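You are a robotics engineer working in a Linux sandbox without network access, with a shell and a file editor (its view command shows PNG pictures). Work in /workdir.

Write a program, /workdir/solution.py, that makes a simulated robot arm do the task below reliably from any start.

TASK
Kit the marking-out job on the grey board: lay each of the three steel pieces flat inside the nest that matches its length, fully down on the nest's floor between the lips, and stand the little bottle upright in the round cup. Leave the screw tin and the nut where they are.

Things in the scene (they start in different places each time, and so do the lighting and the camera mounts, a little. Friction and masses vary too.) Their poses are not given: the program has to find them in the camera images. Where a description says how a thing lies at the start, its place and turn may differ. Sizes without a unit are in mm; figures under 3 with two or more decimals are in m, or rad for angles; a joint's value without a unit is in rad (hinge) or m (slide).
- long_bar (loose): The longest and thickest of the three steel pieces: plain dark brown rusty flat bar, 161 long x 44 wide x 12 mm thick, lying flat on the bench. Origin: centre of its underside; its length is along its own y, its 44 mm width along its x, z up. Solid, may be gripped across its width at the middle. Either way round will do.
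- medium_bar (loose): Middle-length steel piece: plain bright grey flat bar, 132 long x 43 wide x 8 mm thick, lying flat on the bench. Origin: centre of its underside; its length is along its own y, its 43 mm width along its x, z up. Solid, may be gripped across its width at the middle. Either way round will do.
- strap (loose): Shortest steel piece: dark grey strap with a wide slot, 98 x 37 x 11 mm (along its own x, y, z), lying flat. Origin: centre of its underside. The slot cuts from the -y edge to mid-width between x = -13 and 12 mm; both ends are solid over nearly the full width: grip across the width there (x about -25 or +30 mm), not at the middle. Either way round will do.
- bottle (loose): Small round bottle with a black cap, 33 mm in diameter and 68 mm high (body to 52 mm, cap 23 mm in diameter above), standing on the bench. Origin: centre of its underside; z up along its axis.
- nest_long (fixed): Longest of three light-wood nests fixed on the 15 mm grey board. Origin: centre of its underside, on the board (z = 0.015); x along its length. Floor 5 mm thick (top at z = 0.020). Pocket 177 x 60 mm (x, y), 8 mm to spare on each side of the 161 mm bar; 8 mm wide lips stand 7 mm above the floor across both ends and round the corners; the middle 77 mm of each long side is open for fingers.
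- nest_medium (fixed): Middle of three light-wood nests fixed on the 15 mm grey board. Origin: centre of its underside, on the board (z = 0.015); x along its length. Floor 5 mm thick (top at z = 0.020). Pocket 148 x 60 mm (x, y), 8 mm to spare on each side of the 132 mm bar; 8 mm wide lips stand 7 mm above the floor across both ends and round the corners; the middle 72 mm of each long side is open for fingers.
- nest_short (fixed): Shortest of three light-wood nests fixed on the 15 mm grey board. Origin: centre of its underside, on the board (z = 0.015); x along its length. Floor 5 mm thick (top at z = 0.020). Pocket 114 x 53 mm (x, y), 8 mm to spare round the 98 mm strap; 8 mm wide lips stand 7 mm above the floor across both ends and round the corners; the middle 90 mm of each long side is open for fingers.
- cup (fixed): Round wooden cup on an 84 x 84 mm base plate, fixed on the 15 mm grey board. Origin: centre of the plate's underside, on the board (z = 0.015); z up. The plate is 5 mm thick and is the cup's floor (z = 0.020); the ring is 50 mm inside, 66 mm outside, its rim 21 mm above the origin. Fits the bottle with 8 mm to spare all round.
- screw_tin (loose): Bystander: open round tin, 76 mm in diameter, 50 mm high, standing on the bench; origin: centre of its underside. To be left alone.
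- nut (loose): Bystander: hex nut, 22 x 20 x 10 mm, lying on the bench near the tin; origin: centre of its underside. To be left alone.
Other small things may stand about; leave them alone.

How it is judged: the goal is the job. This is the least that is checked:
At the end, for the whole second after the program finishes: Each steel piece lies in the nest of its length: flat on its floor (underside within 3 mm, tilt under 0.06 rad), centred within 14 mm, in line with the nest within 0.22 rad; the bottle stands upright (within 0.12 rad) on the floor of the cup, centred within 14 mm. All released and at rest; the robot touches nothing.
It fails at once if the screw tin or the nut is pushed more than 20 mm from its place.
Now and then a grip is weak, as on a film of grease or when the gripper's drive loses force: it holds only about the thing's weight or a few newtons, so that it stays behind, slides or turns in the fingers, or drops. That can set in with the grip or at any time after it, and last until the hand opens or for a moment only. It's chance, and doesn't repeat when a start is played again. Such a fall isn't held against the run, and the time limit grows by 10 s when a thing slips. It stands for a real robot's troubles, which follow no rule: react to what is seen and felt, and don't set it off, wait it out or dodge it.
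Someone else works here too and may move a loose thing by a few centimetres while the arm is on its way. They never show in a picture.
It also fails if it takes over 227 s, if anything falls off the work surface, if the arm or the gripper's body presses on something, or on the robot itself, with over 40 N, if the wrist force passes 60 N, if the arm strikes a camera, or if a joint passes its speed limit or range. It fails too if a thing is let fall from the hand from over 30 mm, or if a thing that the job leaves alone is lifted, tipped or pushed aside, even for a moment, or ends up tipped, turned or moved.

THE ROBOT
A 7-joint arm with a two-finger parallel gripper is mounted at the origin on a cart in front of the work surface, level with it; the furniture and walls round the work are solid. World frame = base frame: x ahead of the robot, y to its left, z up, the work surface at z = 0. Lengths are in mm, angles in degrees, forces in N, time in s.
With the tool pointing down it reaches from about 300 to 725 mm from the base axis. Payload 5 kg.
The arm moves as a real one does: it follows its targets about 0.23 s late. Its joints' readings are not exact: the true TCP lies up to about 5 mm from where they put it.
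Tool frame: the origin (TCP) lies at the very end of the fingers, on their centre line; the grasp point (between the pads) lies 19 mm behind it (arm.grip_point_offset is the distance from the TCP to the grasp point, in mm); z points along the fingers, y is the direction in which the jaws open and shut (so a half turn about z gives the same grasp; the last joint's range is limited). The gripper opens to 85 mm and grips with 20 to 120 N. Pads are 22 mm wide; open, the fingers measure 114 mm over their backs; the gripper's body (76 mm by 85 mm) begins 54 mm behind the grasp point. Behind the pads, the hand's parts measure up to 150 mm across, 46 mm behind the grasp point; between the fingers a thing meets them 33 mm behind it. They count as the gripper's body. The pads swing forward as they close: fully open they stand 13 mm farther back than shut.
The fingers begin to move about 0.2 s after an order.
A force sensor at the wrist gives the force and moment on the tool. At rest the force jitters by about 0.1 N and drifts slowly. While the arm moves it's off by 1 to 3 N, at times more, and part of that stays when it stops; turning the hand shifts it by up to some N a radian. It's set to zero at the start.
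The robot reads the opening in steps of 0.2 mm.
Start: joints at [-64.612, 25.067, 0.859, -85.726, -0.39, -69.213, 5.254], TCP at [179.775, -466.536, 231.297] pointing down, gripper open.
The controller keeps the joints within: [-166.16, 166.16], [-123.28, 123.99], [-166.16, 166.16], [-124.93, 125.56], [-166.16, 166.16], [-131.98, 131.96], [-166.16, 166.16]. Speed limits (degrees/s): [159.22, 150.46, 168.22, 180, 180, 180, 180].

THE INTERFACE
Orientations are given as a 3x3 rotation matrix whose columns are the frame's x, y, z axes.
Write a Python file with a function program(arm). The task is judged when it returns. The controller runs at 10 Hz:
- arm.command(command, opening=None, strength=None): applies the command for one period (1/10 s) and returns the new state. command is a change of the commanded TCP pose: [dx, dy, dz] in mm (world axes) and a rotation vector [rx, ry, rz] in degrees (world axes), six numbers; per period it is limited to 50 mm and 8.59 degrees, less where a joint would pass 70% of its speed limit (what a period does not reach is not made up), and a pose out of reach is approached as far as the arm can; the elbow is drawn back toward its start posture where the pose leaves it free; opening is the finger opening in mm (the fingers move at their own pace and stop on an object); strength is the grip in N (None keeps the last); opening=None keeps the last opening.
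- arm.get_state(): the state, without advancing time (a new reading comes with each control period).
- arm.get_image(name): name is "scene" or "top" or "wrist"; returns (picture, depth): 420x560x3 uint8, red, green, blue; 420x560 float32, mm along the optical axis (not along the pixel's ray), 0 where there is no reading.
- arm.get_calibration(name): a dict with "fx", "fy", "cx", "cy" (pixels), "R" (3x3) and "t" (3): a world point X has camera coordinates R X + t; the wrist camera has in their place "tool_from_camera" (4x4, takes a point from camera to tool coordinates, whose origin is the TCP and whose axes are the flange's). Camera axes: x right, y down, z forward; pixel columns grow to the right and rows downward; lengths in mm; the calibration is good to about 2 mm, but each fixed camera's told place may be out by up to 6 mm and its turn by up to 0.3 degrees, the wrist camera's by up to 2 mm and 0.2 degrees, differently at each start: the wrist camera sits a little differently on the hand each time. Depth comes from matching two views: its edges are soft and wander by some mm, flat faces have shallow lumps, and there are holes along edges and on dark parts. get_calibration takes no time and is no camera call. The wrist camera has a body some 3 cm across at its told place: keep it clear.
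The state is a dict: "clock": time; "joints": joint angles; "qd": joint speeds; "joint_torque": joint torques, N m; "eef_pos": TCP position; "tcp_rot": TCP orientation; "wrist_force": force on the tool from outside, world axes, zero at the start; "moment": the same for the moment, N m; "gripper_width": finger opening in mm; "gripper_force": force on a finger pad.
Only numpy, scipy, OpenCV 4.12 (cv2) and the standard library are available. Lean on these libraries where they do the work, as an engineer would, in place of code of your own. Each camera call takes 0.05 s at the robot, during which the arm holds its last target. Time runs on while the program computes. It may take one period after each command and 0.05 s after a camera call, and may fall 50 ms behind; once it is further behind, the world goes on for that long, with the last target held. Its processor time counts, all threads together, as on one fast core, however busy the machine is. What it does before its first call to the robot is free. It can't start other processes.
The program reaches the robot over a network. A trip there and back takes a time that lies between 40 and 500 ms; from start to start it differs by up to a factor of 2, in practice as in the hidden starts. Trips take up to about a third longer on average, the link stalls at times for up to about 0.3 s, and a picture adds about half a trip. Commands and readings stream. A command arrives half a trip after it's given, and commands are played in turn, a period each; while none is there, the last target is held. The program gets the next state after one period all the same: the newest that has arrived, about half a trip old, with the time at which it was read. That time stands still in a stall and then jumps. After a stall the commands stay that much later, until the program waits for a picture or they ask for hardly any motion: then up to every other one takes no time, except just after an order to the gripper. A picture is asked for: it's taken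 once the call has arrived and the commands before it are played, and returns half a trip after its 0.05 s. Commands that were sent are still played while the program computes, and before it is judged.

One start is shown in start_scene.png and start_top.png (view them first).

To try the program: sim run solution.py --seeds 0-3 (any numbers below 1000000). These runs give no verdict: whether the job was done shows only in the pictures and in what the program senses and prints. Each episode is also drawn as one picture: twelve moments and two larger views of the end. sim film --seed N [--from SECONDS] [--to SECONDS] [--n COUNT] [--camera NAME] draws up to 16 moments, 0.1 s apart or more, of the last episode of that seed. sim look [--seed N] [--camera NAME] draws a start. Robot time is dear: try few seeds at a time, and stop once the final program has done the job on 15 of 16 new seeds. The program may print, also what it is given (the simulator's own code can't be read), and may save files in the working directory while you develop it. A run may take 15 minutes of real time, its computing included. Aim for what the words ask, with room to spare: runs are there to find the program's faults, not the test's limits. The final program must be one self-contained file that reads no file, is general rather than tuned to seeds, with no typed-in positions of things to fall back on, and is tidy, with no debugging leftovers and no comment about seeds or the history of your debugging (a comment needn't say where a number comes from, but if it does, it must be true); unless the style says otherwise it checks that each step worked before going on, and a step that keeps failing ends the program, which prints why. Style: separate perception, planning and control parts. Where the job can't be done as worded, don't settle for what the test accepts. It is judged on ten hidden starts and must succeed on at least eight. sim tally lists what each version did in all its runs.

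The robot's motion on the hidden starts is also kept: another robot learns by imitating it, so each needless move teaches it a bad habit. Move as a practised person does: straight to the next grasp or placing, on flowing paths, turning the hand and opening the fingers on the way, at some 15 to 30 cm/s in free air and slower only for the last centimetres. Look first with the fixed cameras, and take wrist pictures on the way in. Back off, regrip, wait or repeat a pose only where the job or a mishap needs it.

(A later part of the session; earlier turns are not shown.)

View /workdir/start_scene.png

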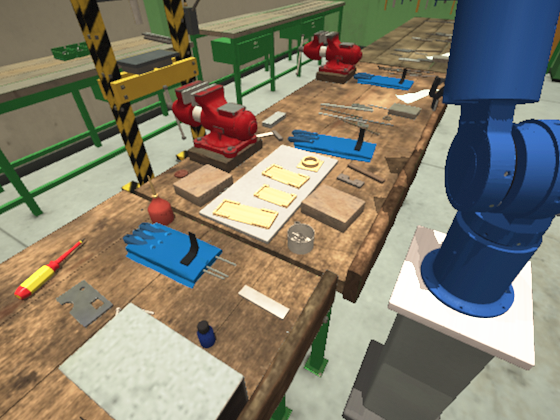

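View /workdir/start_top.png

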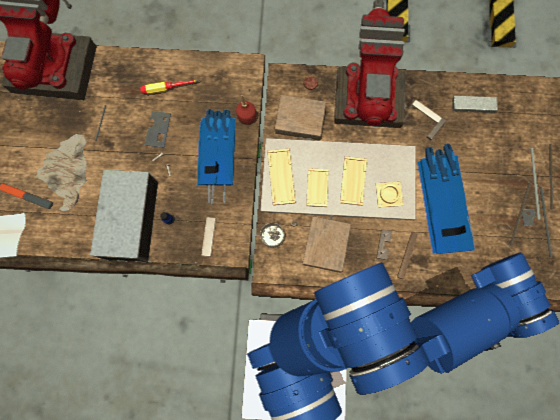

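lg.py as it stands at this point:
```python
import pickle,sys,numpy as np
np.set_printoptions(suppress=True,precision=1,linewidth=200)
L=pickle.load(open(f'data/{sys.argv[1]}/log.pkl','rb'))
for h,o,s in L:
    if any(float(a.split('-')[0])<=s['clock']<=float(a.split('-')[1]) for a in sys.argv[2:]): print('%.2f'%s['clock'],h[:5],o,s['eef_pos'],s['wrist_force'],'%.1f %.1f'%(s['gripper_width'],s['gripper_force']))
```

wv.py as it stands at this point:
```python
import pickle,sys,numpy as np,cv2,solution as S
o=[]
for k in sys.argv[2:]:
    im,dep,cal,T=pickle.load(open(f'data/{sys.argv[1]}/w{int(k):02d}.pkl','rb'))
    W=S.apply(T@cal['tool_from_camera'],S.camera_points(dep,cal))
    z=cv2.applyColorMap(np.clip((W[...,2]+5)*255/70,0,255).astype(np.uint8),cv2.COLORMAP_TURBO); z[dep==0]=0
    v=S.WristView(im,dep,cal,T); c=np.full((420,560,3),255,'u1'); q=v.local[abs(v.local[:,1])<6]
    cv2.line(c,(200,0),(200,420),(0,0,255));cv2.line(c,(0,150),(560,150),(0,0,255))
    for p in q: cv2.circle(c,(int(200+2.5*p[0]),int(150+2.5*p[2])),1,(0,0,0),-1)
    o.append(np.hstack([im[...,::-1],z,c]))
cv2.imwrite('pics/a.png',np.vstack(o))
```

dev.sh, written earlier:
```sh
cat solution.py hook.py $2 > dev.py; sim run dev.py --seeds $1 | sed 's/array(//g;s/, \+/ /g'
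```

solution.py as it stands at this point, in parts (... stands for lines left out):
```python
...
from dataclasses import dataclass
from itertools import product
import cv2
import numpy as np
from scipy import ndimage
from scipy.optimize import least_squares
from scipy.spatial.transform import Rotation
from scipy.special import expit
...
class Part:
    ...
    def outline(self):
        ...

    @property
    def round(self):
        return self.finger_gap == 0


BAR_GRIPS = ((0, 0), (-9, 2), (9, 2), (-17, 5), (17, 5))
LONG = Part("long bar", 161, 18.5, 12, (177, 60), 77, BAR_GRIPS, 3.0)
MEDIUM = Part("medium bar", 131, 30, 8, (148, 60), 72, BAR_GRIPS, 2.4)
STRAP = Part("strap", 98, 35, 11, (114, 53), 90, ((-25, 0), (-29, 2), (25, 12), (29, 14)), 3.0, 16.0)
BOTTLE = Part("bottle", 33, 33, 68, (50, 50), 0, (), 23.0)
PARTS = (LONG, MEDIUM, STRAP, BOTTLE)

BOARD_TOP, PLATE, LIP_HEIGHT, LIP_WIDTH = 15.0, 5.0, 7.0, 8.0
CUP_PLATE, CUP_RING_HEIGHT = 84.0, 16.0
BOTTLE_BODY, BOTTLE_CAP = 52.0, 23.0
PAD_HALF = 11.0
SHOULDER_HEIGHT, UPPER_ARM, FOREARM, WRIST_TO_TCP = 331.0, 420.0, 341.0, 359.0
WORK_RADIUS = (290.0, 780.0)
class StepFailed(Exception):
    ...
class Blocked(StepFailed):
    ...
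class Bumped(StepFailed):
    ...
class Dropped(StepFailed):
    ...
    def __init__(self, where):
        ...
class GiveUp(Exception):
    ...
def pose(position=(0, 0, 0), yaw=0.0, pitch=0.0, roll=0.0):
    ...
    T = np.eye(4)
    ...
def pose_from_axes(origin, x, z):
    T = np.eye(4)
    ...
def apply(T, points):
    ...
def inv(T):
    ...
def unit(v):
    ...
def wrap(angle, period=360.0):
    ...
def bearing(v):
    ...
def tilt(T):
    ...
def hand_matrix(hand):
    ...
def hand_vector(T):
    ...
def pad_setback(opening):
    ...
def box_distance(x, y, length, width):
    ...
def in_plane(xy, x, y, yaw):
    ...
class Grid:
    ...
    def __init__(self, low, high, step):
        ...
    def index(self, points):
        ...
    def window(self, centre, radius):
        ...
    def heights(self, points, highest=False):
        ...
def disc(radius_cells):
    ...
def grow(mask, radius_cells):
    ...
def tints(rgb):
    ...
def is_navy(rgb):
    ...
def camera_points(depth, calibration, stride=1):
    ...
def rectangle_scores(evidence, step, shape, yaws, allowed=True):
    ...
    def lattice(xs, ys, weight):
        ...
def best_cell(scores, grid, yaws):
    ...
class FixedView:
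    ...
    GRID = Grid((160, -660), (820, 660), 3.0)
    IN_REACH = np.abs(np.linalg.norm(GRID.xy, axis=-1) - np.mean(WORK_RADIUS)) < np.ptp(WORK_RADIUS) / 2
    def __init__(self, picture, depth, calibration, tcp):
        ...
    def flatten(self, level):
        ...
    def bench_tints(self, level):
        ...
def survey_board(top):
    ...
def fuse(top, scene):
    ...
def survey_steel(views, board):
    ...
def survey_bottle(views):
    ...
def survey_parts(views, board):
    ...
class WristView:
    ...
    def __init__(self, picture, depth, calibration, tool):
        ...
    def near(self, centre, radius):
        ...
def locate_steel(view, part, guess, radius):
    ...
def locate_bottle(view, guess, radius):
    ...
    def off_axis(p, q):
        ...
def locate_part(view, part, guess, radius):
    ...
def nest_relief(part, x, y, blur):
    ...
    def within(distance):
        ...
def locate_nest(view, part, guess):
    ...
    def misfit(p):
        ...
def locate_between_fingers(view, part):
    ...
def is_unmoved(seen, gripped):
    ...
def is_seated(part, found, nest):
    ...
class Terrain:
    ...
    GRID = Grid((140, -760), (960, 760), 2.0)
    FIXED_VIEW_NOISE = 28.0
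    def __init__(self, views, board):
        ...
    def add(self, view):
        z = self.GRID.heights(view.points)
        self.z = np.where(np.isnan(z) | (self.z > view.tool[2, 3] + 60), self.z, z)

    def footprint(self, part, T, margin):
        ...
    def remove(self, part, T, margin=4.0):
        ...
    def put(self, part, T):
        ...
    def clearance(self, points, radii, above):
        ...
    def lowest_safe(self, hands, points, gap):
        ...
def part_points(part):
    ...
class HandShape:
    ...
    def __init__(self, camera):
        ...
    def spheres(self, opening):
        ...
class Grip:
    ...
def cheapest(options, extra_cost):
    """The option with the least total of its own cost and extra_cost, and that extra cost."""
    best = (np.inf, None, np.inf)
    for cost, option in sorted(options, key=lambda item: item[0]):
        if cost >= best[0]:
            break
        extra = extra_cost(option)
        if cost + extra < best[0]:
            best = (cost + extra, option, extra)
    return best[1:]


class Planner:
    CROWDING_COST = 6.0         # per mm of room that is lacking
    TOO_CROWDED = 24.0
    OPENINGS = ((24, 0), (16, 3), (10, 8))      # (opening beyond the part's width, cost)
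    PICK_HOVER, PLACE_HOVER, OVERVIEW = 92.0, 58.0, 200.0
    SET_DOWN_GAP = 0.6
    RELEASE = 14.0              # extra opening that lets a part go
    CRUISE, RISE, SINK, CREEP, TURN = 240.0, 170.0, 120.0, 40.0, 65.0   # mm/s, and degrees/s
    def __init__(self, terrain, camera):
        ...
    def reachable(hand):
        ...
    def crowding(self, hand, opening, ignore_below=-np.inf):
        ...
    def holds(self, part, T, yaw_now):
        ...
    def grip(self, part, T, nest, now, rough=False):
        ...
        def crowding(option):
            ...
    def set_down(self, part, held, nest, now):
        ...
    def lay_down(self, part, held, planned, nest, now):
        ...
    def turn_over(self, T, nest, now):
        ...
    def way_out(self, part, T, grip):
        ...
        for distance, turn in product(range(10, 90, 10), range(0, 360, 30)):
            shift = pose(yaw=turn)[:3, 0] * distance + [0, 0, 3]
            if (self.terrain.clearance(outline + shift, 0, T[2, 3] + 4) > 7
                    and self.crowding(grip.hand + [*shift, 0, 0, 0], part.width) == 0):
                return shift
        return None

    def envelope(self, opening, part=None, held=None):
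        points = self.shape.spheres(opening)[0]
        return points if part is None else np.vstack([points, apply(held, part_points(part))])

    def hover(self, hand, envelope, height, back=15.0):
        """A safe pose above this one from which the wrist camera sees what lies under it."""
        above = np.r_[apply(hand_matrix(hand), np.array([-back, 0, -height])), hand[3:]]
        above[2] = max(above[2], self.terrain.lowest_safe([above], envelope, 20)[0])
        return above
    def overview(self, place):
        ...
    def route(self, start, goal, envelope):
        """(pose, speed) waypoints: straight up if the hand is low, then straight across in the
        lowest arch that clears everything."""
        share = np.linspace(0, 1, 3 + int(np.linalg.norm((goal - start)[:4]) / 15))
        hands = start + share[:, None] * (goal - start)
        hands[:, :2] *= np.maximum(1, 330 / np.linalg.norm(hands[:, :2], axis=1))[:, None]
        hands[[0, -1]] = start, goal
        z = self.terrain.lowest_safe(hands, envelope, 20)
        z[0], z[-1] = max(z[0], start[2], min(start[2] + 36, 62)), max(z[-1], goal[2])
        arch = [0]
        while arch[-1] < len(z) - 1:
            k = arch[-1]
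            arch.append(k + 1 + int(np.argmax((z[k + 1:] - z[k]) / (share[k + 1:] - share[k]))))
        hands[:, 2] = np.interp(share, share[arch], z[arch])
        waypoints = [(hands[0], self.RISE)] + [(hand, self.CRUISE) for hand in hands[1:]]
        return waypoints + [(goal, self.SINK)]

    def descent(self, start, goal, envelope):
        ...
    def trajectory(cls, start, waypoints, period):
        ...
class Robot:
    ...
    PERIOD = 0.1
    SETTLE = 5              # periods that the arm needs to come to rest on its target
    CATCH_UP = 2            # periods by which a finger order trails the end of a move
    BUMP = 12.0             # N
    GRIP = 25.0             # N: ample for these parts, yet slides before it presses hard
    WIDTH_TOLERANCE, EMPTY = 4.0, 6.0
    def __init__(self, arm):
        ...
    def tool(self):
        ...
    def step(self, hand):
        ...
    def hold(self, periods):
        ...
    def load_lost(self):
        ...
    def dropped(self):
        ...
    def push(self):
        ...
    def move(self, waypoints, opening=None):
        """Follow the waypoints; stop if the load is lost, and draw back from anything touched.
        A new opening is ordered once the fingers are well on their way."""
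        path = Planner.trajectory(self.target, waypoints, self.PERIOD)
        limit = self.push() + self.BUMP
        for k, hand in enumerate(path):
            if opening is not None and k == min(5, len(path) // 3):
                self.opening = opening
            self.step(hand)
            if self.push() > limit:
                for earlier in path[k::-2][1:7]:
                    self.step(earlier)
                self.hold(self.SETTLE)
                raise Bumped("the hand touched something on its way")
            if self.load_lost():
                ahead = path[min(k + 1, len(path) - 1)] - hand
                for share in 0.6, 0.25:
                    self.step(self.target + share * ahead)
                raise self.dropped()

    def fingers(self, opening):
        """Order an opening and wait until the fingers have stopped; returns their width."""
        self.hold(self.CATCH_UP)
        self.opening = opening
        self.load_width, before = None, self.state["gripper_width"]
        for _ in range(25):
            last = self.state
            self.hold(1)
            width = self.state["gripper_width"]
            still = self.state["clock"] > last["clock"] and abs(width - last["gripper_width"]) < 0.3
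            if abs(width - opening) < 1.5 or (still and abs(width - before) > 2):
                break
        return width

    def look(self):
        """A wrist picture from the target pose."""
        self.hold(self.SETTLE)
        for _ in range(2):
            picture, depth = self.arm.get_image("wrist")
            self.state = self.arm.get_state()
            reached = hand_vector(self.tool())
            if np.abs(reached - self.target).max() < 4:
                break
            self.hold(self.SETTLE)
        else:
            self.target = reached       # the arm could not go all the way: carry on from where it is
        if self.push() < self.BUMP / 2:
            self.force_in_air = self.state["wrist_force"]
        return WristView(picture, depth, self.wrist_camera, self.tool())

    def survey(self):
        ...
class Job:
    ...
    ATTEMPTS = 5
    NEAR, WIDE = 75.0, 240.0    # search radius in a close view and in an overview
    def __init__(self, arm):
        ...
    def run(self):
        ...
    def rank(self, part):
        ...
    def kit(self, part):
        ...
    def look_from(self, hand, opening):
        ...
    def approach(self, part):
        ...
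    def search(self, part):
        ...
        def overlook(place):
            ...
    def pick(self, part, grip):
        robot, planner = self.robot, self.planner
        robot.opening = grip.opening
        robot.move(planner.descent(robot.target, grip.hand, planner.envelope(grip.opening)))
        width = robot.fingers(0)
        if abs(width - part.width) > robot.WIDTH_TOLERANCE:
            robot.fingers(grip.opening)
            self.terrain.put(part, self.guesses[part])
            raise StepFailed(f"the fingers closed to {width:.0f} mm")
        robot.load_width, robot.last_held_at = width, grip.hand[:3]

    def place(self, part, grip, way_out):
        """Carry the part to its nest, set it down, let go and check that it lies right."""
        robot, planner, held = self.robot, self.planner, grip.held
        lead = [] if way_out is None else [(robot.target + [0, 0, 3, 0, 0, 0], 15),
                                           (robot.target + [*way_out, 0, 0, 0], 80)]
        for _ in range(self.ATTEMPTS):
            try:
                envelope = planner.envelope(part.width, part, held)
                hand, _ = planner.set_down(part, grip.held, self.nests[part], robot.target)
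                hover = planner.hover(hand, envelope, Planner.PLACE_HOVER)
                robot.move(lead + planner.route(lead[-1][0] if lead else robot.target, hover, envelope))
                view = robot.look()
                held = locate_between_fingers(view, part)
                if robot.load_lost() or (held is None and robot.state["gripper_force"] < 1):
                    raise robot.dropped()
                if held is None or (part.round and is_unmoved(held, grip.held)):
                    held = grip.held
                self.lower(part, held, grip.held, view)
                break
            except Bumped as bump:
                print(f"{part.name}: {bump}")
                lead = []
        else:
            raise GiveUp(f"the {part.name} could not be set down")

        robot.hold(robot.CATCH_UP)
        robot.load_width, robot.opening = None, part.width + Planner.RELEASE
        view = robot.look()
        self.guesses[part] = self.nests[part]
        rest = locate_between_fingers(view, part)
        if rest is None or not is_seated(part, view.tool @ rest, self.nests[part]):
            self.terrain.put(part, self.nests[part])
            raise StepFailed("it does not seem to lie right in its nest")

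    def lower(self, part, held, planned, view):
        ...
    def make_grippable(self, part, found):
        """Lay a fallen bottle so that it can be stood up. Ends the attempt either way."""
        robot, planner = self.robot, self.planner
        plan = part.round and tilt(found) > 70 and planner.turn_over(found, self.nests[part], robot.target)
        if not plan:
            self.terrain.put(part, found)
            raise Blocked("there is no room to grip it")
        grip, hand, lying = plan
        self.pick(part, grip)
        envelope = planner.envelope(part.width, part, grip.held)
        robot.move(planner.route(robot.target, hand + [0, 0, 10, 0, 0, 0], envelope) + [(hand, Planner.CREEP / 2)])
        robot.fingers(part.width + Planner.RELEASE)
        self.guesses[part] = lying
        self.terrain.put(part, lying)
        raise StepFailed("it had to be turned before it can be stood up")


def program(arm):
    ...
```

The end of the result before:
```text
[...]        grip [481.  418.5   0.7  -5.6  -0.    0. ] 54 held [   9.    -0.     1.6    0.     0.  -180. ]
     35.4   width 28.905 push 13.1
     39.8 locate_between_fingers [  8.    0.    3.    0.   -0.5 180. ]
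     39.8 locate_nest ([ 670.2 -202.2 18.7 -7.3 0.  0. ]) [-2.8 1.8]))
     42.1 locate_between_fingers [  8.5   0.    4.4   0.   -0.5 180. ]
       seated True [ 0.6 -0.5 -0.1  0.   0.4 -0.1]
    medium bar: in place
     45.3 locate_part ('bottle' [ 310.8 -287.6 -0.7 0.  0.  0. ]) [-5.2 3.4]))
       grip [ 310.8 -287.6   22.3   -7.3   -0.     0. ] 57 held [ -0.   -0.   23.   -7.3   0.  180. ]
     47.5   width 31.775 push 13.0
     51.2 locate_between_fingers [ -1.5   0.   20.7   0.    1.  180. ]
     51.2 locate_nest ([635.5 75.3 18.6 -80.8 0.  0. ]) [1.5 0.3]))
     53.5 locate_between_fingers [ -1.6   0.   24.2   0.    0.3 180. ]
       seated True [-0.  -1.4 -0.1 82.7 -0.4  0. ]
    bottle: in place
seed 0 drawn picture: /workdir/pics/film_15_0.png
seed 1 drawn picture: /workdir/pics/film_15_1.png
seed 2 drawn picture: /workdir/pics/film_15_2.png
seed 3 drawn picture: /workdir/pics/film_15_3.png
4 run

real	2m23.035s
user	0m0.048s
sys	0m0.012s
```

```bash
cd /workdir; python3 lg.py r41009 28.4-31; echo; python3 lg.py r49300 26.8-30; echo;  python3 lg.py r27517 29.2-31.8; python3 wv.py r49300 7 8; cp pics/a.png pics/b.png; python3 wv.py r27517 4 7 8
```

View /workdir/pics/a.png

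View /workdir/pics/b.png

```text
28.48 [ 366.1 -232.2    0.9   30.1   -0. ] 0 [ 365.3 -232.1    1.5] [0.6 1.  0.1] 56.6 0.0
28.57 [ 366.1 -232.2    0.9   30.1   -0. ] 0 [ 364.6 -231.8    1.2] [0.4 0.9 0. ] 42.0 0.0
28.68 [ 366.1 -232.2    0.9   30.1   -0. ] 0 [ 364.3 -231.8    1.1] [ 3.6  3.3 20.2] 34.0 24.9
28.77 [ 366.1 -232.2    0.9   30.1   -0. ] 0 [ 364.3 -231.7    1.3] [1.4 0.4 3.5] 34.0 24.4
28.88 [ 366.1 -232.2    2.9   30.1    0. ] 0 [ 364.3 -231.7    1.2] [ 0.3  2.4 13.6] 34.0 25.4
28.97 [ 366.1 -232.2    9.1   30.1    0. ] 0 [ 364.3 -231.7    1.1] [-1.   4.7 19.5] 34.0 25.8
29.07 [ 366.1 -232.2    9.1   30.1    0. ] 0 [ 364.3 -231.7    1.2] [-1.8  4.7 18.4] 34.0 25.7
29.18 [ 366.1 -232.2    9.1   30.1    0. ] 0 [ 364.4 -231.8    1.2] [-2.3  4.  13.6] 34.0 25.2
29.27 [ 366.1 -232.2    9.1   30.1    0. ] 0 [ 364.7 -232.     1.4] [-0.2  1.5 -1.6] 33.8 24.9
29.38 [ 366.1 -232.2    9.1   30.1    0. ] 0 [ 364.3 -231.7    2.1] [ 0.   1.8 -1.8] 33.8 24.9
29.48 [ 366.1 -232.2    9.1   30.1    0. ] 0 [ 364.  -231.6    3.9] [-0.1  1.4 -2.7] 33.8 25.0
29.57 [ 366.1 -232.2   11.2   30.1    0. ] 0 [ 365.  -232.1    6.5] [ 0.6  1.2 -2.3] 33.8 25.0
29.68 [ 366.1 -232.2   17.3   30.1    0. ] 0 [ 365.8 -232.5    8.4] [ 0.4  1.1 -2.5] 33.8 25.0
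29.77 [ 367.7 -231.    26.8   29.8    0. ] 0 [ 366.1 -232.5    9.2] [-0.2  1.2 -2.4] 33.8 25.0
29.88 [ 373.1 -226.9   39.1   29.1    0. ] 0 [ 366.  -232.5    9.4] [ 0.1  1.1 -2.6] 33.8 25.0
29.98 [ 382.8 -219.6   50.8   27.9    0. ] 0 [ 365.6 -232.3   10.2] [ 0.1  1.3 -2.8] 33.8 25.0
30.07 [ 397.  -208.8   59.    26.     0. ] 0 [ 365.3 -232.1   13.6] [ 0.4  1.1 -2.5] 33.8 25.0
30.18 [ 414.2 -195.7   64.1   23.8    0. ] 0 [ 366.3 -231.6   20.4] [-0.5  1.5 -2.9] 33.8 25.0
30.27 [ 432.2 -182.    66.9   21.4    0. ] 0 [ 369.3 -230.    29.5] [ 0.   0.8 -2.6] 33.8 25.0
30.37 [ 450.5 -168.2   68.5   19.1    0. ] 0 [ 376.2 -226.1   40.9] [ 0.5  0.8 -2.1] 33.8 25.0
30.48 [ 468.8 -154.3   70.    16.7    0. ] 0 [ 387.8 -218.5   52.2] [ 0.5  0.7 -1.7] 33.8 25.0
30.57 [ 487.1 -140.4   71.5   14.3    0. ] 0 [ 400.7 -209.3   59.5] [ 0.5  0.6 -2.9] 33.8 25.0
30.67 [ 505.4 -126.5   72.9   11.9    0. ] 0 [ 418.3 -197.4   67.4] [-0.3  1.7 -1.8] 33.8 25.0
30.77 [ 523.8 -112.6   74.4    9.5    0. ] 0 [ 438.5 -183.3   73.7] [-1.6  0.9 -1.7] 33.8 25.0
30.88 [542.1 -98.7  75.9   7.2   0. ] 0 [ 456.3 -169.4   76.1] [-0.6  1.  -2.5] 33.8 25.0
30.98 [560.4 -84.8  77.4   4.8   0. ] 0 [ 474.1 -155.3   77.6] [ 0.7  0.5 -3.1] 33.8 25.0

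26.88 [429.6 299.8   0.6 -36.4   0. ] 0 [429.8 299.7   2.3] [-0.1 -0.4  0.2] 59.0 0.0
26.98 [429.6 299.8   0.6 -36.4   0. ] 0 [429.8 299.7   1.9] [-0.2  0.1  0.1] 59.0 0.0
27.08 [429.6 299.8   0.6 -36.4   0. ] 0 [429.8 299.7   1.7] [-0.   0.1 -0. ] 58.4 0.0
27.18 [429.6 299.8   0.6 -36.4   0. ] 0 [429.8 299.6   1.5] [-0.   0.   0.1] 44.5 0.0
27.28 [429.6 299.8   0.6 -36.4   0. ] 0 [429.8 299.6   1.4] [-2.7  1.  22. ] 33.8 26.3
27.39 [429.6 299.8   0.6 -36.4   0. ] 0 [429.9 299.6   1.4] [-5.   0.  23.6] 33.8 26.4
27.48 [429.6 299.8   2.8 -36.4   0. ] 0 [430.  299.7   1.4] [-5.4 -0.5 27. ] 33.8 26.7
27.58 [429.6 299.8   9.1 -36.4   0. ] 0 [430.1 299.7   1.4] [-5.9 -0.6 30.3] 33.8 27.1
27.68 [430.3 297.3  18.2 -36.3   0. ] 0 [430.2 299.7   1.3] [-6.3 -0.5 34.2] 33.8 27.4
27.79 [432.6 289.5  28.2 -35.8   0. ] 0 [430.3 299.7   1.3] [-6.9 -0.7 37.8] 33.8 27.8
27.88 [429.6 299.8   9.1 -36.4   0. ] 0 [430.4 299.7   1.3] [-7.5 -0.8 40.2] 33.8 28.0
27.98 [429.6 299.8   9.1 -36.4   0. ] 0 [430.6 299.9   1.6] [ 0.3 -0.1 -1.5] 33.8 25.1
28.08 [429.6 299.8   9.1 -36.4   0. ] 0 [429.1 298.1   4.7] [-0.4  0.3 -2.9] 33.8 25.3
28.18 [429.6 299.8   9.1 -36.4   0. ] 0 [429.8 294.9  13. ] [-0.7 -0.8 -1.6] 33.8 25.3
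28.29 [429.6 299.8   9.1 -36.4   0. ] 0 [432.5 295.3  17.7] [ 0.   0.4 -2.1] 33.8 25.3
28.38 [429.6 299.8   9.1 -36.4   0. ] 0 [432.2 295.   17.1] [ 0.4  0.2 -1.5] 33.8 25.3
28.48 [429.6 299.8  11.2 -36.4   0. ] 0 [430.8 295.7  14.2] [ 0.3  0.6 -2. ] 33.8 25.3
28.58 [429.6 299.8  17.6 -36.4   0. ] 0 [429.5 297.1  11.2] [ 0.2  0.1 -2.4] 33.8 25.3
28.69 [430.3 297.3  26.5 -36.3   0. ] 0 [428.8 298.    9.7] [ 0.3  0.  -2.3] 33.8 25.3
28.78 [432.6 289.5  36.2 -35.8   0. ] 0 [428.8 298.3   9.7] [ 0.4 -0.  -2. ] 33.8 25.3
28.88 [436.7 276.   44.2 -35.1   0. ] 0 [428.9 298.3   9.7] [ 0.  0. -2.] 33.8 25.3
28.98 [442.4 256.7  48.4 -34.1   0. ] 0 [429.  298.3   9.8] [ 0.3  0.2 -2.6] 33.8 25.3
29.09 [449.1 234.3  50.5 -32.9   0. ] 0 [426.9 297.3  14.6] [-0.3 -0.5 -3.4] 33.8 25.3
29.19 [456.  211.5  52.4 -31.7   0. ] 0 [428.3 296.8  24.8] [-0.6  0.2 -2. ] 33.8 25.3
29.28 [462.8 188.6  54.3 -30.4   0. ] 0 [434.4 291.9  36.1] [-0.2  1.4 -1.9] 33.8 25.3
29.38 [469.6 165.8  56.2 -29.2   0. ] 0 [441.2 278.6  45. ] [ 0.6  0.1 -1.6] 33.8 25.3
29.48 [476.4 143.   58.  -28.    0. ] 0 [446.7 259.8  49.7] [ 0.9  0.1 -1.8] 33.8 25.3
29.58 [483.2 120.2  59.9 -26.8   0. ] 0 [452.6 238.5  52.5] [ 0.2 -0.2 -2.2] 33.8 25.3
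29.68 [490.   97.4  61.8 -25.6   0. ] 0 [458.8 216.   54.8] [-0.6  0.5 -2.1] 33.8 25.3
29.78 [496.8  74.5  63.7 -24.3   0. ] 0 [465.4 193.2  56.9] [-0.3  0.4 -2.7] 33.8 25.3
29.89 [503.7  51.7  65.6 -23.1   0. ] 0 [473.2 168.6  59. ] [-1.  -0.5 -2.5] 33.8 25.3
29.98 [510.5  28.9  67.5 -21.9   0. ] 0 [480.3 148.   60.9] [-0.2 -1.1 -2.7] 33.8 25.3

29.20 [481.4 423.    0.7  -0.2  -0. ] 0 [481.6 423.3   2.4] [-0.4  0.1 -0.4] 53.9 0.0
29.30 [481.4 423.    0.7  -0.2  -0. ] 0 [481.6 423.1   2.1] [-0.2  0.1  0.1] 53.9 0.0
29.40 [481.4 423.    0.7  -0.2  -0. ] 0 [481.9 422.6   1.8] [-0.2  0.3  0. ] 51.7 0.0
29.50 [481.4 423.    0.7  -0.2  -0. ] 0 [482.  422.2   1.6] [-0.3  0.1 -0.2] 37.1 0.0
29.60 [481.4 423.    0.7  -0.2  -0. ] 0 [482.1 422.2   1.6] [-2.5  0.7 11.5] 28.9 26.5
29.70 [481.4 423.    0.7  -0.2  -0. ] 0 [482.1 422.2   1.6] [-2.2  0.6 12.2] 28.9 26.5
29.80 [481.4 423.    2.8  -0.2   0. ] 0 [482.1 422.1   1.6] [-0.5  0.6  0.1] 28.9 25.8
29.90 [481.4 423.    9.   -0.2   0. ] 0 [482.  422.3   1.6] [ 0.4 -1.   1.7] 28.9 26.0
30.00 [481.9 420.8  18.5  -0.3   0. ] 0 [481.8 422.8   1.5] [ 0.8 -1.4  4.4] 28.9 26.3
30.10 [483.8 413.8  30.4  -0.3   0. ] 0 [481.7 422.9   1.5] [ 0.8 -1.2  4.3] 28.9 26.4
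30.20 [487.1 401.5  42.1  -0.4   0. ] 0 [481.7 422.9   1.5] [ 0.8 -1.3  4.4] 28.9 26.4
30.30 [491.9 383.7  50.8  -0.6   0. ] 0 [481.8 422.8   1.6] [ 0.6  0.9 -3.3] 28.9 25.7
30.39 [497.6 362.5  56.6  -0.8   0. ] 0 [480.3 420.3   5.1] [-0.8 -0.3 -3.8] 28.9 24.9
30.50 [503.5 340.4  60.3  -1.    0. ] 0 [482.  416.5  16.9] [-0.4  0.2 -4.1] 28.1 24.8
30.60 [509.6 318.   62.2  -1.2   0. ] 0 [484.2 411.3  30.7] [-0.4  0.2 -1.7] 24.8 24.7
30.70 [515.6 295.5  63.1  -1.4   0. ] 0 [487.2 400.9  42.6] [-0.3  1.3  0.7] 10.9 0.0
30.80 [521.7 272.9  63.9  -1.6   0. ] 0 [492.1 382.7  51. ] [-0.4  0.9  0.5] 0.0 0.0
30.90 [525.3 259.3  64.4  -1.7   0. ] 0 [497.5 358.1  56.7] [ 0.3 -0.2 -0.2] 0.0 0.0
31.00 [526.8 253.7  64.6  -1.8   0. ] 0 [502.9 334.9  60.2] [ 0.5  0.3 -0.2] 0.0 0.0
31.10 [525.9 256.3  65.   -1.8   0. ] 0 [508.6 313.4  62.5] [ 0.1 -0.3 -0.2] 0.0 0.0
31.20 [523.1 264.2  66.3  -1.7   0. ] 0 [514.2 291.6  64. ] [-0.6  0.6  0.4] 0.0 0.0
31.30 [518.3 277.5  68.5  -1.6   0. ] 0 [519.6 272.9  65.1] [ 0.3 -0.5  0.1] 0.0 0.0
31.40 [511.7 296.   71.6  -1.4   0. ] 0 [523.9 261.2  65.6] [-0.  -0.4  0. ] 0.0 0.0
31.50 [504.2 317.2  75.1  -1.2   0. ] 54 [525.2 257.4  65.6] [ 0.1 -0.4 -0.1] 0.0 0.0
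31.60 [496.6 338.4  78.6  -1.    0. ] 54 [524.7 258.4  65.7] [ 0.1 -0.8  0. ] 0.0 0.0
31.70 [489.  359.5  82.2  -0.8   0. ] 54 [521.5 265.   65.7] [-0.2 -0.8 -0.4] 0.0 0.0
31.80 [481.5 380.7  85.7  -0.6   0. ] 54 [516.7 278.8  68.2] [-0.6 -0.5 -0.8] 0.0 0.0
```

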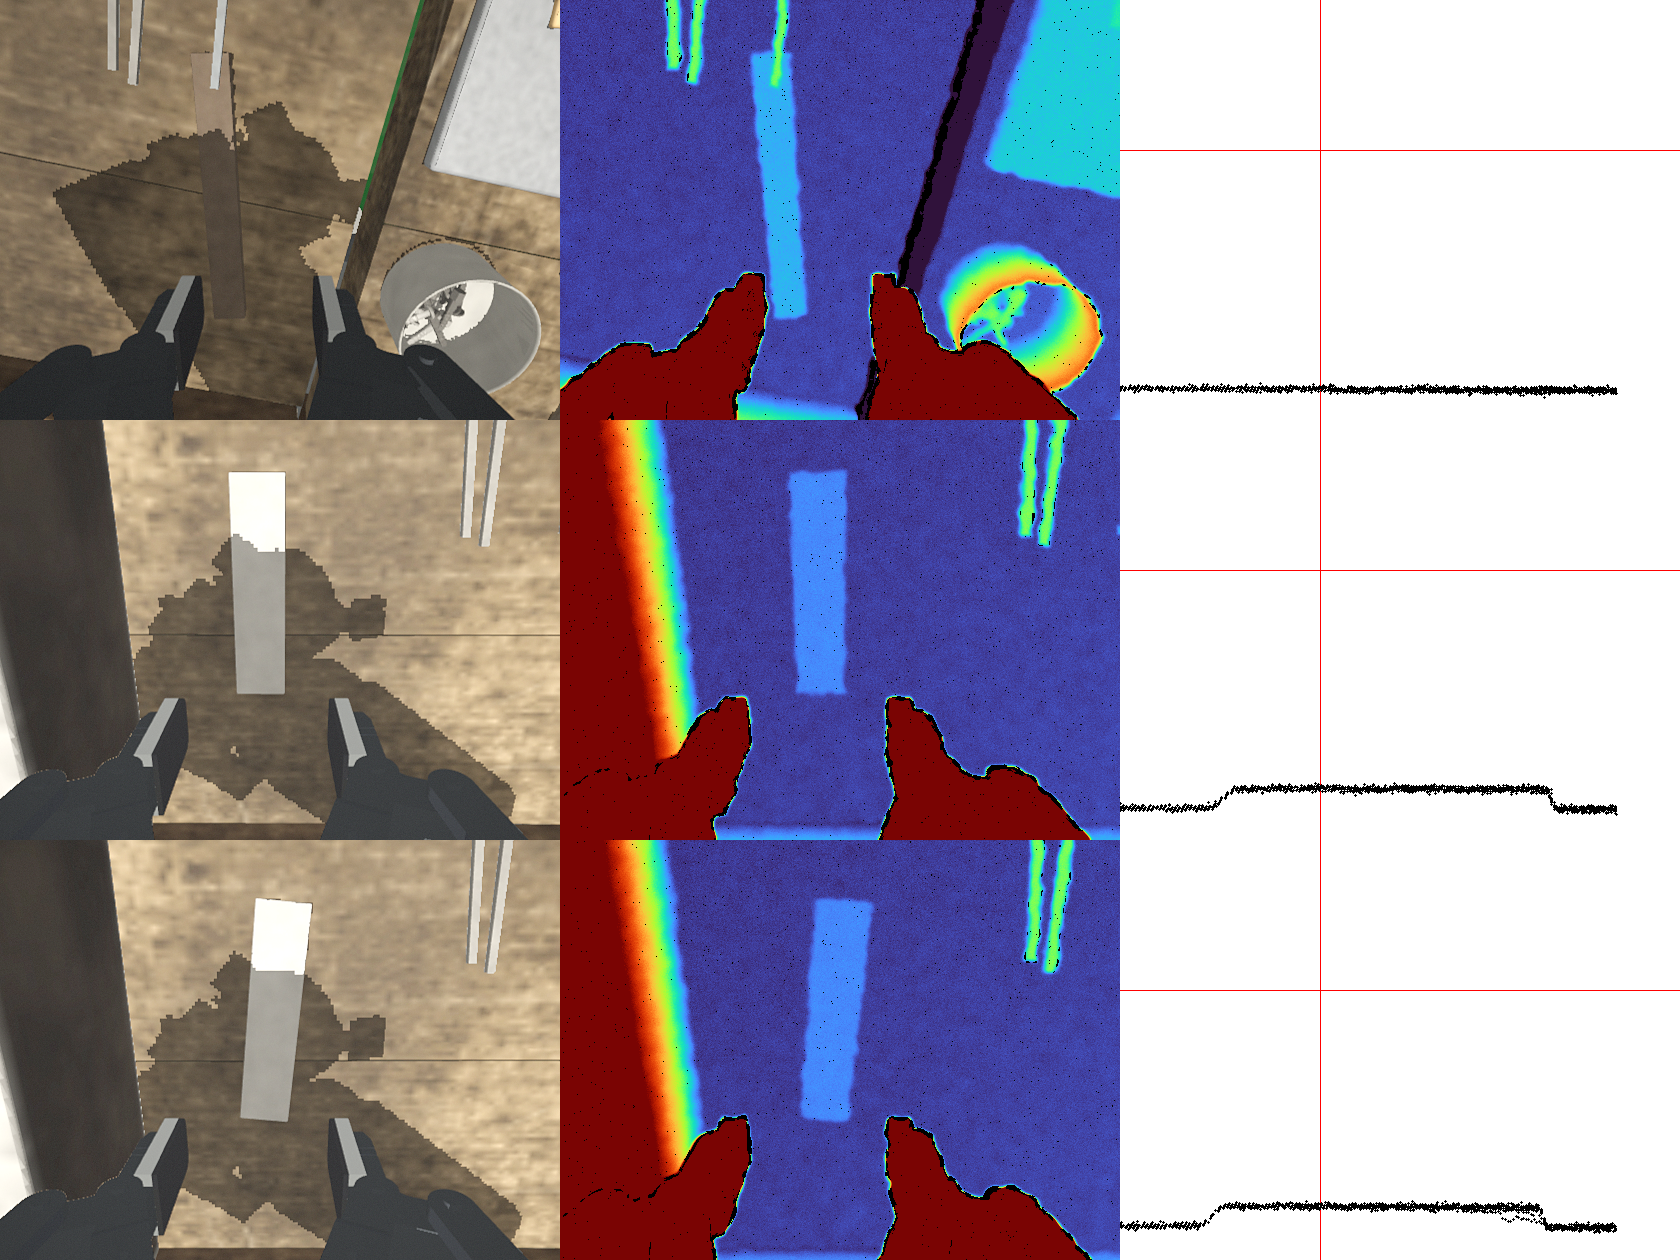

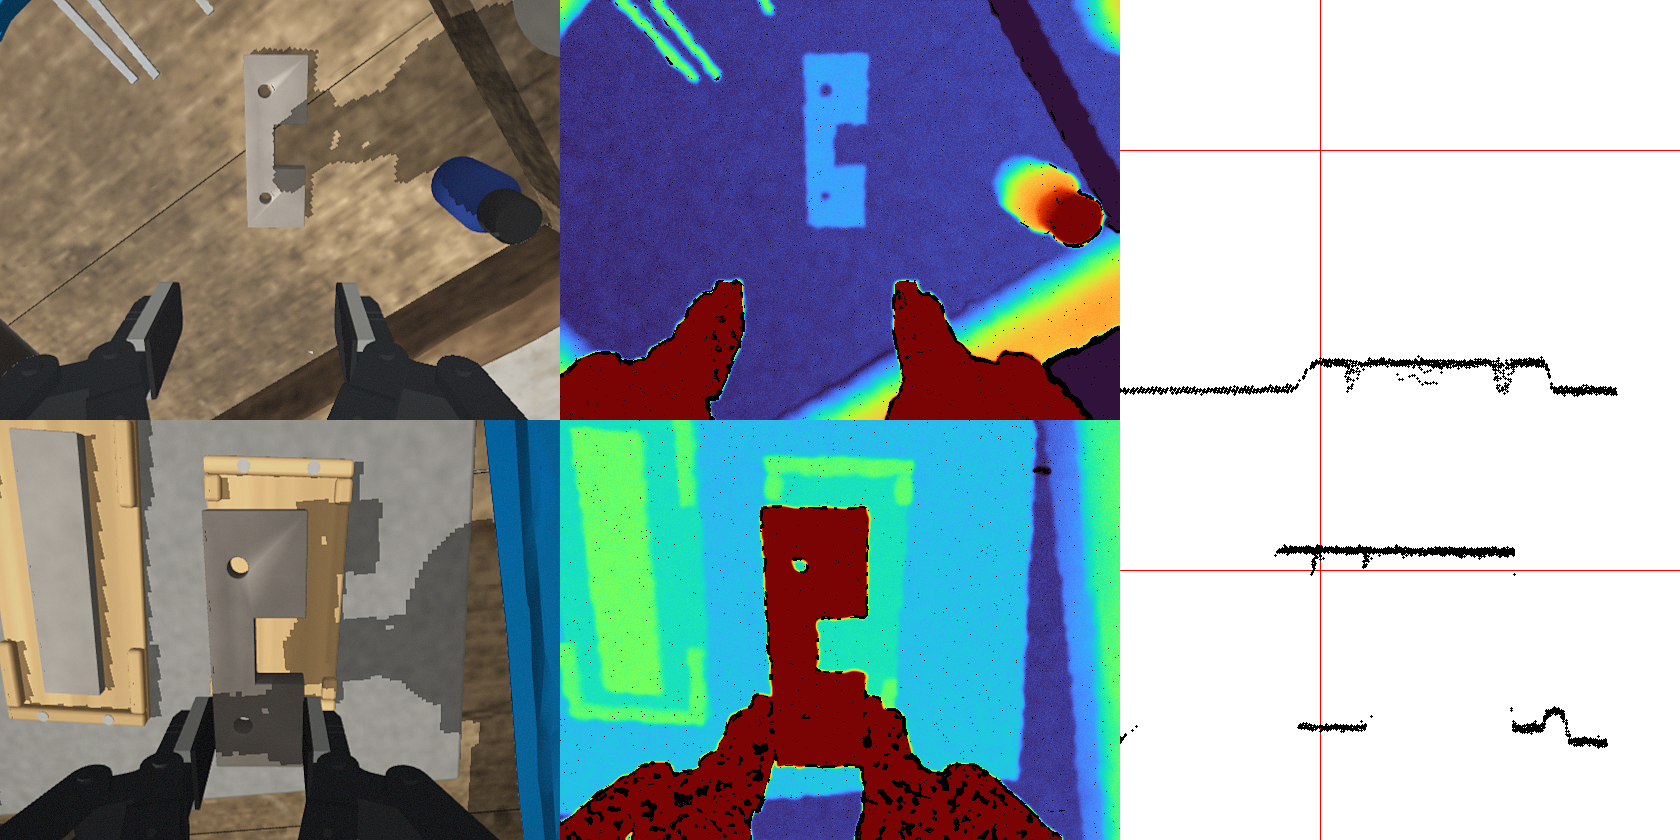

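```bash
cd /workdir; python3 - <<'E'
exec(open('ed.py').read())
rep("BAR_GRIPS, 3.0)","BAR_GRIPS, 2.5)");rep("BAR_GRIPS, 2.4)","BAR_GRIPS, 1.7)");rep("3.0, 16.0)","2.5, 16.0)")
rep('''        z = self.GRID.heights(view.points)
        self.z = np.where''','''        mean, highest = (self.GRID.heights(view.points, highest) for highest in (False, True))
        z = np.where(highest > mean + 4, highest, mean)     # thin walls count by their tops
        self.z = np.where''')
rep('''        z = self.terrain.lowest_safe(hands, envelope, 20)
''','''        z = self.terrain.lowest_safe(hands, envelope, 20)
        from_ends = np.minimum(share, 1 - share) * np.linalg.norm((goal - start)[:2])
        z = np.where(from_ends > 50, np.maximum(z, self.CRUISE_HEIGHT), z)
''')
rep("    SET_DOWN_GAP = 0.6\n","    CRUISE_HEIGHT = 82.0\n    SET_DOWN_GAP = 0.3\n")
rep('''    def envelope(self, opening, part=None, held=None):
        points = self.shape.spheres(opening)[0]
        return points if part is None else np.vstack([points, apply(held, part_points(part))])
''','''    def envelope(self, opening, part=None, held=None, swing=False):
        """Tool points of the hand and its load; with swing, also of where a load that is held
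        off its middle would hang if it turned in the fingers."""
        points = [self.shape.spheres(opening)[0]]
        if part is not None:
            points.append(apply(held, part_points(part)))
            if swing and not part.round and abs(held[0, 3]) > 20:
                points.append([(x, y, 60) for x in (0, held[0, 3]) for y in (-15, 15)])
        return np.vstack(points)
''')
rep("envelope = planner.envelope(part.width, part, held)\n                hand","envelope = planner.envelope(part.width, part, held, swing=True)\n                hand")
rep('''        limit = self.push() + self.BUMP
''','''        start = self.state["eef_pos"].copy()
''')
rep("            if self.push() > limit:","            if self.push() > self.BUMP and np.linalg.norm(self.state[\"eef_pos\"] - start) > 3:")
between("    def fingers(","    def look(",'''    def close(self):
        """Close the fingers and return their width. The pads swing forward as they close, so the
        hand eases up meanwhile, lest they press the part onto the bench."""
        self.hold(self.CATCH_UP)
        self.opening, before = 0, self.state["gripper_width"]
        for k in range(30):
            last = self.state
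            self.step(self.target + [0, 0, 0.6 * (1 <= k <= 3), 0, 0, 0])
            width = self.state["gripper_width"]
            still = self.state["clock"] > last["clock"] and abs(width - last["gripper_width"]) < 0.5
            if width < before - 2 and (still or self.state["gripper_force"] > 0.7 * self.GRIP):
                break
        return width

    def let_go(self, opening):
        """Open the fingers, and give them the time to do it."""
        self.hold(self.CATCH_UP)
        self.load_width, self.opening = None, opening
        self.hold(self.SETTLE)

''')
rep('''    def look(self):
        """A wrist picture from the target pose."""
        self.hold(self.SETTLE)
''','''    def look(self, settle=True):
        """A wrist picture from the target pose."""
        self.hold(self.SETTLE * settle)
''')
rep("robot.fingers(0)","robot.close()")
rep("robot.fingers(grip.opening)","robot.let_go(grip.opening)")
rep("robot.fingers(part.width + Planner.RELEASE)","robot.let_go(part.width + Planner.RELEASE)")
rep('''        robot.hold(robot.CATCH_UP)
        robot.load_width, robot.opening = None, part.width + Planner.RELEASE
        view = robot.look()
''','''        robot.let_go(part.width + Planner.RELEASE)
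        view = robot.look(settle=False)
''')
save()
E
cat > inj.py <<'E'

# fault injection: first carry of each part gets a loosened grip
_F={'done':set(),'t':None}
_rng=np.random.default_rng()
_pl=Job.place
def _place(self,part,grip,wo):
    if part not in _F['done'] and part in PLAN:
        _F['done'].add(part); k0,n,extra=PLAN[part]; k0=int(_rng.integers(*k0)); _F['t']=[-k0,n,self.robot.load_width+extra]; print('   INJECT',part.name,k0,n,extra)
    try: _pl(self,part,grip,wo)
    finally: _F['t']=None
Job.place=_place
_st2=Robot.step
def _s2(self,h):
    t=_F['t']; o=self.opening
    if t and o==0:
        if 0<=t[0]<t[1]: self.opening=t[2]
        t[0]+=1
    _st2(self,h); self.opening=o
Robot.step=_s2
E
(cat inj.py; echo "PLAN={STRAP:((0,1),14,1.0),LONG:((8,18),2,8),MEDIUM:((10,20),2,8),BOTTLE:((5,16),3,10)}") > i1.py
time bash dev.sh 4-7 i1.py
```

```text
seed 4: stopped at 75.22 s: the force at the wrist passed 60 N (75.22 s 1.15 s of it while the program computed)
  peaks (forces smoothed over 0.04 s; joint_speed as a share of its limit): {'wrist_N': 67.92 'joint_speed': 0.26}
  printed:
    data/r60252
      3.9 locate_part ('medium bar' [ 368.8 -350.8 -3.3 -3.6 0.  0. ]) [ 7.8 -5.8]))
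       grip [ 368.8 -350.8   -2.4   -3.6   -0.     0. ] 54 held [   0.    -0.     0.9    0.     0.  -180. ]
      6.3   width 29.11 push 2.0
       INJECT medium bar 12 2 8
    medium bar: it slipped from the fingers
      9.4 locate_part ('strap' [ 420.9 -221.1 -3.3 -12.6 0.  0. ]) [ 5.9 -5.1]))
       grip [ 396.5 -215.6   -2.1  -12.6   -0.     0. ] 59 held [  25.    -0.     1.2    0.     0.  -180. ]
     11.6   width 34.03 push 27.5
       INJECT strap 0 14 1.0
     14.3 locate_between_fingers [  0.8   0.  -53.4   0.  -89.9 180. ]
    strap: it slipped from the fingers
     16.2 locate_part ('strap' [ 419.6 -221.5 -2.8 -13.5 0.  0. ]) [-100.  57.7]))
     18.6 locate_part ('strap' [ 420.6 -220.3 -3.7 -13.3 0.  0. ]) [1.1 1.1]))
       grip [ 396.3 -214.6   -2.5  -13.3   -0.     0. ] 59 held [  25.    -0.     1.2    0.     0.  -180. ]
     20.7   width 34.03 push 20.2
     23.3 locate_between_fingers [ 24.1   0.    2.1   0.   -1.  180. ]
     23.3 locate_nest ([ 581.3 -294.  14.9 -0.3 0.  0. ]) [ 7.3 -6. ]))
     25.8 locate_between_fingers [ 24.8   0.    1.9   0.   -0.5 180. ]
       seated True [ 0.8 -0.6  0.9 -0.   0.4 -0. ]
    strap: in place
     28.5 locate_part ('medium bar' [ 364.5 -336.9 -3.6 -0.6 0.  0. ]) [-4.3 13.9]))
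       grip [ 364.5 -336.9   -2.7   -0.6   -0.     0. ] 54 held [   0.    -0.     0.9    0.     0.  -180. ]
     30.6   width 29.93 push 35.6
    medium bar: it slipped from the fingers
     33.9 locate_part ('medium bar' [ 363.6 -332.6 -3.6 -0.4 0.  0. ]) [-0.9 4.4]))
       grip [ 363.6 -332.6   -2.7   -0.4   -0.     0. ] 54 held [   0.    -0.     0.9    0.     0.  -180. ]
     36.0   width 29.315 push 17.7
     39.1 locate_between_fingers [ -0.2   0.    1.9   0.   -0.5 180. ]
     39.1 locate_nest ([ 633.8 -174.1 15.3 -6.4 0.  0. ]) [ 8.8 -3.1]))
     41.5 locate_between_fingers [  1.6   0.    2.3   0.   -0.6 180. ]
       seated True [ 1.8 -0.3  0.2 -0.   0.5  0. ]
    medium bar: in place
     45.5 locate_part ('long bar' [455.1 344.7 -4.1 -9.2 0.  0. ]) [ 7.1 -3.3]))
       grip [455.1 344.7  -1.7  -9.2  -0.    0. ] 42.5 held [   0.    -0.     2.4    0.     0.  -180. ]
     47.7   width 19.27 push 14.4
       INJECT long bar 10 2 8
    long bar: it slipped from the fingers
     52.0 locate_part ('long bar' [516.6 213.7 -3.5 -7.4 0.  0. ]) [-22.8 24.3]))
     54.2 locate_part ('long bar' [515.7 215.8 -4.7 -7.1 0.  0. ]) [-0.9 2.1]))
       grip [515.7 215.8  -2.3  -7.1  -0.    0. ] 42.5 held [   0.    -0.     2.4    0.     0.  -180. ]
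     56.3   width 19.27 push 18.4
     58.7 locate_between_fingers [ -0.6   0.    2.6   0.   -0.3 180. ]
     58.7 locate_nest ([619.9 70.3 15.8 -8.5 0.  0. ]) [ 9.9 -4.7]))
     61.1 locate_between_fingers [  0.5   0.    3.9   0.   -0.5 180. ]
       seated True [ 1.4 -0.  -0.1  0.   0.3  0. ]
    long bar: in place
     64.1 locate_part ('bottle' [393.7 271.3 -4.3 0.  0.  0. ]) [11.7 1.3]))
       grip [393.7 271.3  18.7  -8.5  -0.    0. ] 57 held [ -0.   -0.   23.   -8.5   0.  180. ]
     66.2   width 31.775 push 17.1
       INJECT bottle 7 3 10
    bottle: it slipped from the fingers
     70.5 locate_part ('bottle' [ 454.  164.5 14.  115.  88.5 -180. ]) [-18.  15.3]))
     73.5 locate_part ('bottle' [451.1 165.3 12.7 113.9 85.5 180. ]) [-2.9 0.7]))
       grip [463.6 137.1   2.5 -66.1 -34.5   0. ] 57 held [-31.2  -0.    9.   -0.  -60.  180. ]
seed 5: ran (60.03 s 1.53 s of it while the program computed)
  peaks (forces smoothed over 0.04 s; joint_speed as a share of its limit): {'wrist_N': 17.55 'joint_speed': 0.3}
  printed:
    data/r49589
      3.5 locate_part ('medium bar' [ 389.5 -358.6 -2.7 6.7 0.  0. ]) [ 1.5 -4.6]))
       grip [ 389.5 -358.6   -1.8    6.7   -0.     0. ] 54 held [   0.    -0.     0.9    0.     0.  -180. ]
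      5.8   width 29.11 push 2.3
       INJECT medium bar 11 2 8
    medium bar: it slipped from the fingers
     10.2 locate_part ('medium bar' [ 480.4 -224.2 8.4 -1.5 -9.1 0. ]) [-30.3 -19.6]))
     12.2 locate_part ('medium bar' [ 479.4 -224.9 8.4 -2.2 -9.3 0. ]) [-1.  -0.8]))
       grip [ 479.2 -224.9    9.3   -2.2    9.3    0. ] 54 held [   0.    -0.     0.9    0.     0.  -180. ]
     14.2   width 28.905 push 8.7
     16.8 locate_between_fingers [ -2.4   0.    2.2   0.   -0.2 180. ]
     16.8 locate_nest ([643.7 -51.1 16.6 -9.3 0.  0. ]) [ 3.7 -3.1]))
     19.0 locate_between_fingers [ -1.8   0.    2.5   0.   -0.4 180. ]
       seated True [ 0.6 -0.4 -0.  -0.   0.4 -0. ]
    medium bar: in place
     21.9 locate_part ('long bar' [ 390.7 -242.8 -2.3 -18.5 0.  0. ]) [-9.3 -2.8]))
       grip [ 390.7 -242.8    0.1  -18.5   -0.     0. ] 42.5 held [   0.    -0.     2.4    0.     0.  -180. ]
     23.9   width 19.27 push 19.5
       INJECT long bar 16 2 8
     26.6 locate_between_fingers [  1.2   0.  -83.3 180.  -89.8   0. ]
    long bar: it slipped from the fingers
     28.5 locate_part ('long bar' [ 630.4 -304.4 21.4 -6.6 2.9 0. ]) [-0.5 -3.7]))
     30.3 locate_part ('long bar' [ 630.5 -303.3 19.1 -6.5 3.  0. ]) [0.1 1.1]))
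       seated False [-15.4  -1.1  -0.9  -3.5   3.    0. ]
       grip [ 630.6 -303.3   21.5   -6.5   -3.     0. ] 42.5 held [   0.    -0.     2.4    0.     0.  -180. ]
     32.4   width 19.27 push 3.6
     34.1 locate_between_fingers [ -0.5   0.    2.3   0.    0.  180. ]
     34.1 locate_nest ([ 648.  -309.5 17.6 -4.5 0.  0. ]) [ 2.  -6.5]))
     36.3 locate_between_fingers [ -0.1   0.    4.9   0.   -0.4 180. ]
       seated True [ 1.3 -1.  -1.1 -0.   0.2 -0.1]
    long bar: in place
     40.5 locate_part ('strap' [396.3 224.9 -3.5 -4.7 0.  0. ]) [ 2.3 -3.1]))
       grip [371.4 227.   -2.3  -4.7  -0.    0. ] 59 held [  25.    -0.     1.2    0.     0.  -180. ]
     42.7   width 34.03 push 1.8
       INJECT strap 0 14 1.0
     45.6 locate_between_fingers [  2.    0.  -51.6   0.  -90.  180. ]
    strap: it slipped from the fingers
     47.5 locate_part ('strap' None None)
     50.1 locate_part ('strap' None None)
     52.6 locate_part ('strap' None None)
     56.2 locate_part ('strap' None None)
     58.6 locate_part ('strap' None None)
    Stopped: the strap is nowhere to be seen
seed 6: ran (32.08 s 1.27 s of it while the program computed)
  peaks (forces smoothed over 0.04 s; joint_speed as a share of its limit): {'wrist_N': 19.09 'joint_speed': 0.26}
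  printed:
    data/r662
      3.9 locate_part ('medium bar' [ 396.4 -312.3 0.7 1.1 0.  0. ]) [-3.6 -0.3]))
       grip [ 396.4 -312.3    1.6    1.1   -0.     0. ] 54 held [   0.    -0.     0.9    0.     0.  -180. ]
      6.2   width 28.7 push 2.5
       INJECT medium bar 11 2 8
    medium bar: it slipped from the fingers
      8.9 locate_part ('strap' [ 420.  -200.2 0.9 -6.1 0.  0. ]) [-4.  0.8]))
       grip [ 395.1 -197.5    2.1   -6.1   -0.     0. ] 59 held [  25.    -0.     1.2    0.     0.  -180. ]
     11.1   width 33.825 push 19.5
       INJECT strap 0 14 1.0
     13.6 locate_between_fingers [  1.2   0.  -56.5 180.  -89.8   0. ]
    strap: it slipped from the fingers
     15.5 locate_part ('strap' None None)
     19.8 locate_part ('strap' None None)
     22.2 locate_part ('strap' None None)
     24.7 locate_part ('strap' None None)
     28.2 locate_part ('strap' None None)
     30.7 locate_part ('strap' None None)
    Stopped: the strap is nowhere to be seen
seed 7: stopped at 15.01 s: the force at the wrist passed 60 N (15.01 s 1.04 s of it while the program computed)
  peaks (forces smoothed over 0.04 s; joint_speed as a share of its limit): {'wrist_N': 64.01 'joint_speed': 0.16}
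  printed:
    data/r20753
      4.0 locate_part ('medium bar' [ 385.9 -260.2 -0.8 -11.5 0.  0. ]) [-2.1 -5.2]))
       grip [ 385.9 -260.2    0.1  -11.5   -0.     0. ] 54 held [   0.    -0.     0.9    0.     0.  -180. ]
      6.2   width 28.905 push 2.2
       INJECT medium bar 14 2 8
      9.2 locate_between_fingers [  4.7   0.  -70.7 180.  -88.7   0. ]
    medium bar: it slipped from the fingers
     11.2 locate_part ('medium bar' [ 550.5 -102.7 14.4 -2.9 0.  0. ]) [-17.1 -18.2]))
     13.3 locate_part ('medium bar' [ 550.3 -102.1 13.3 -2.2 0.  0. ]) [-0.2 0.6]))
       grip [ 567.3 -102.7   14.2   -2.2   -0.     0. ] 54 held [ -17.    -0.     0.9    0.     0.  -180. ]
seed 4 drawn picture: /workdir/pics/film_19_4.png
seed 5 drawn picture: /workdir/pics/film_19_5.png
seed 6 drawn picture: /workdir/pics/film_19_6.png
seed 7 drawn picture: /workdir/pics/film_19_7.png
4 run

real	2m25.523s
user	0m0.058s
sys	0m0.009s
```

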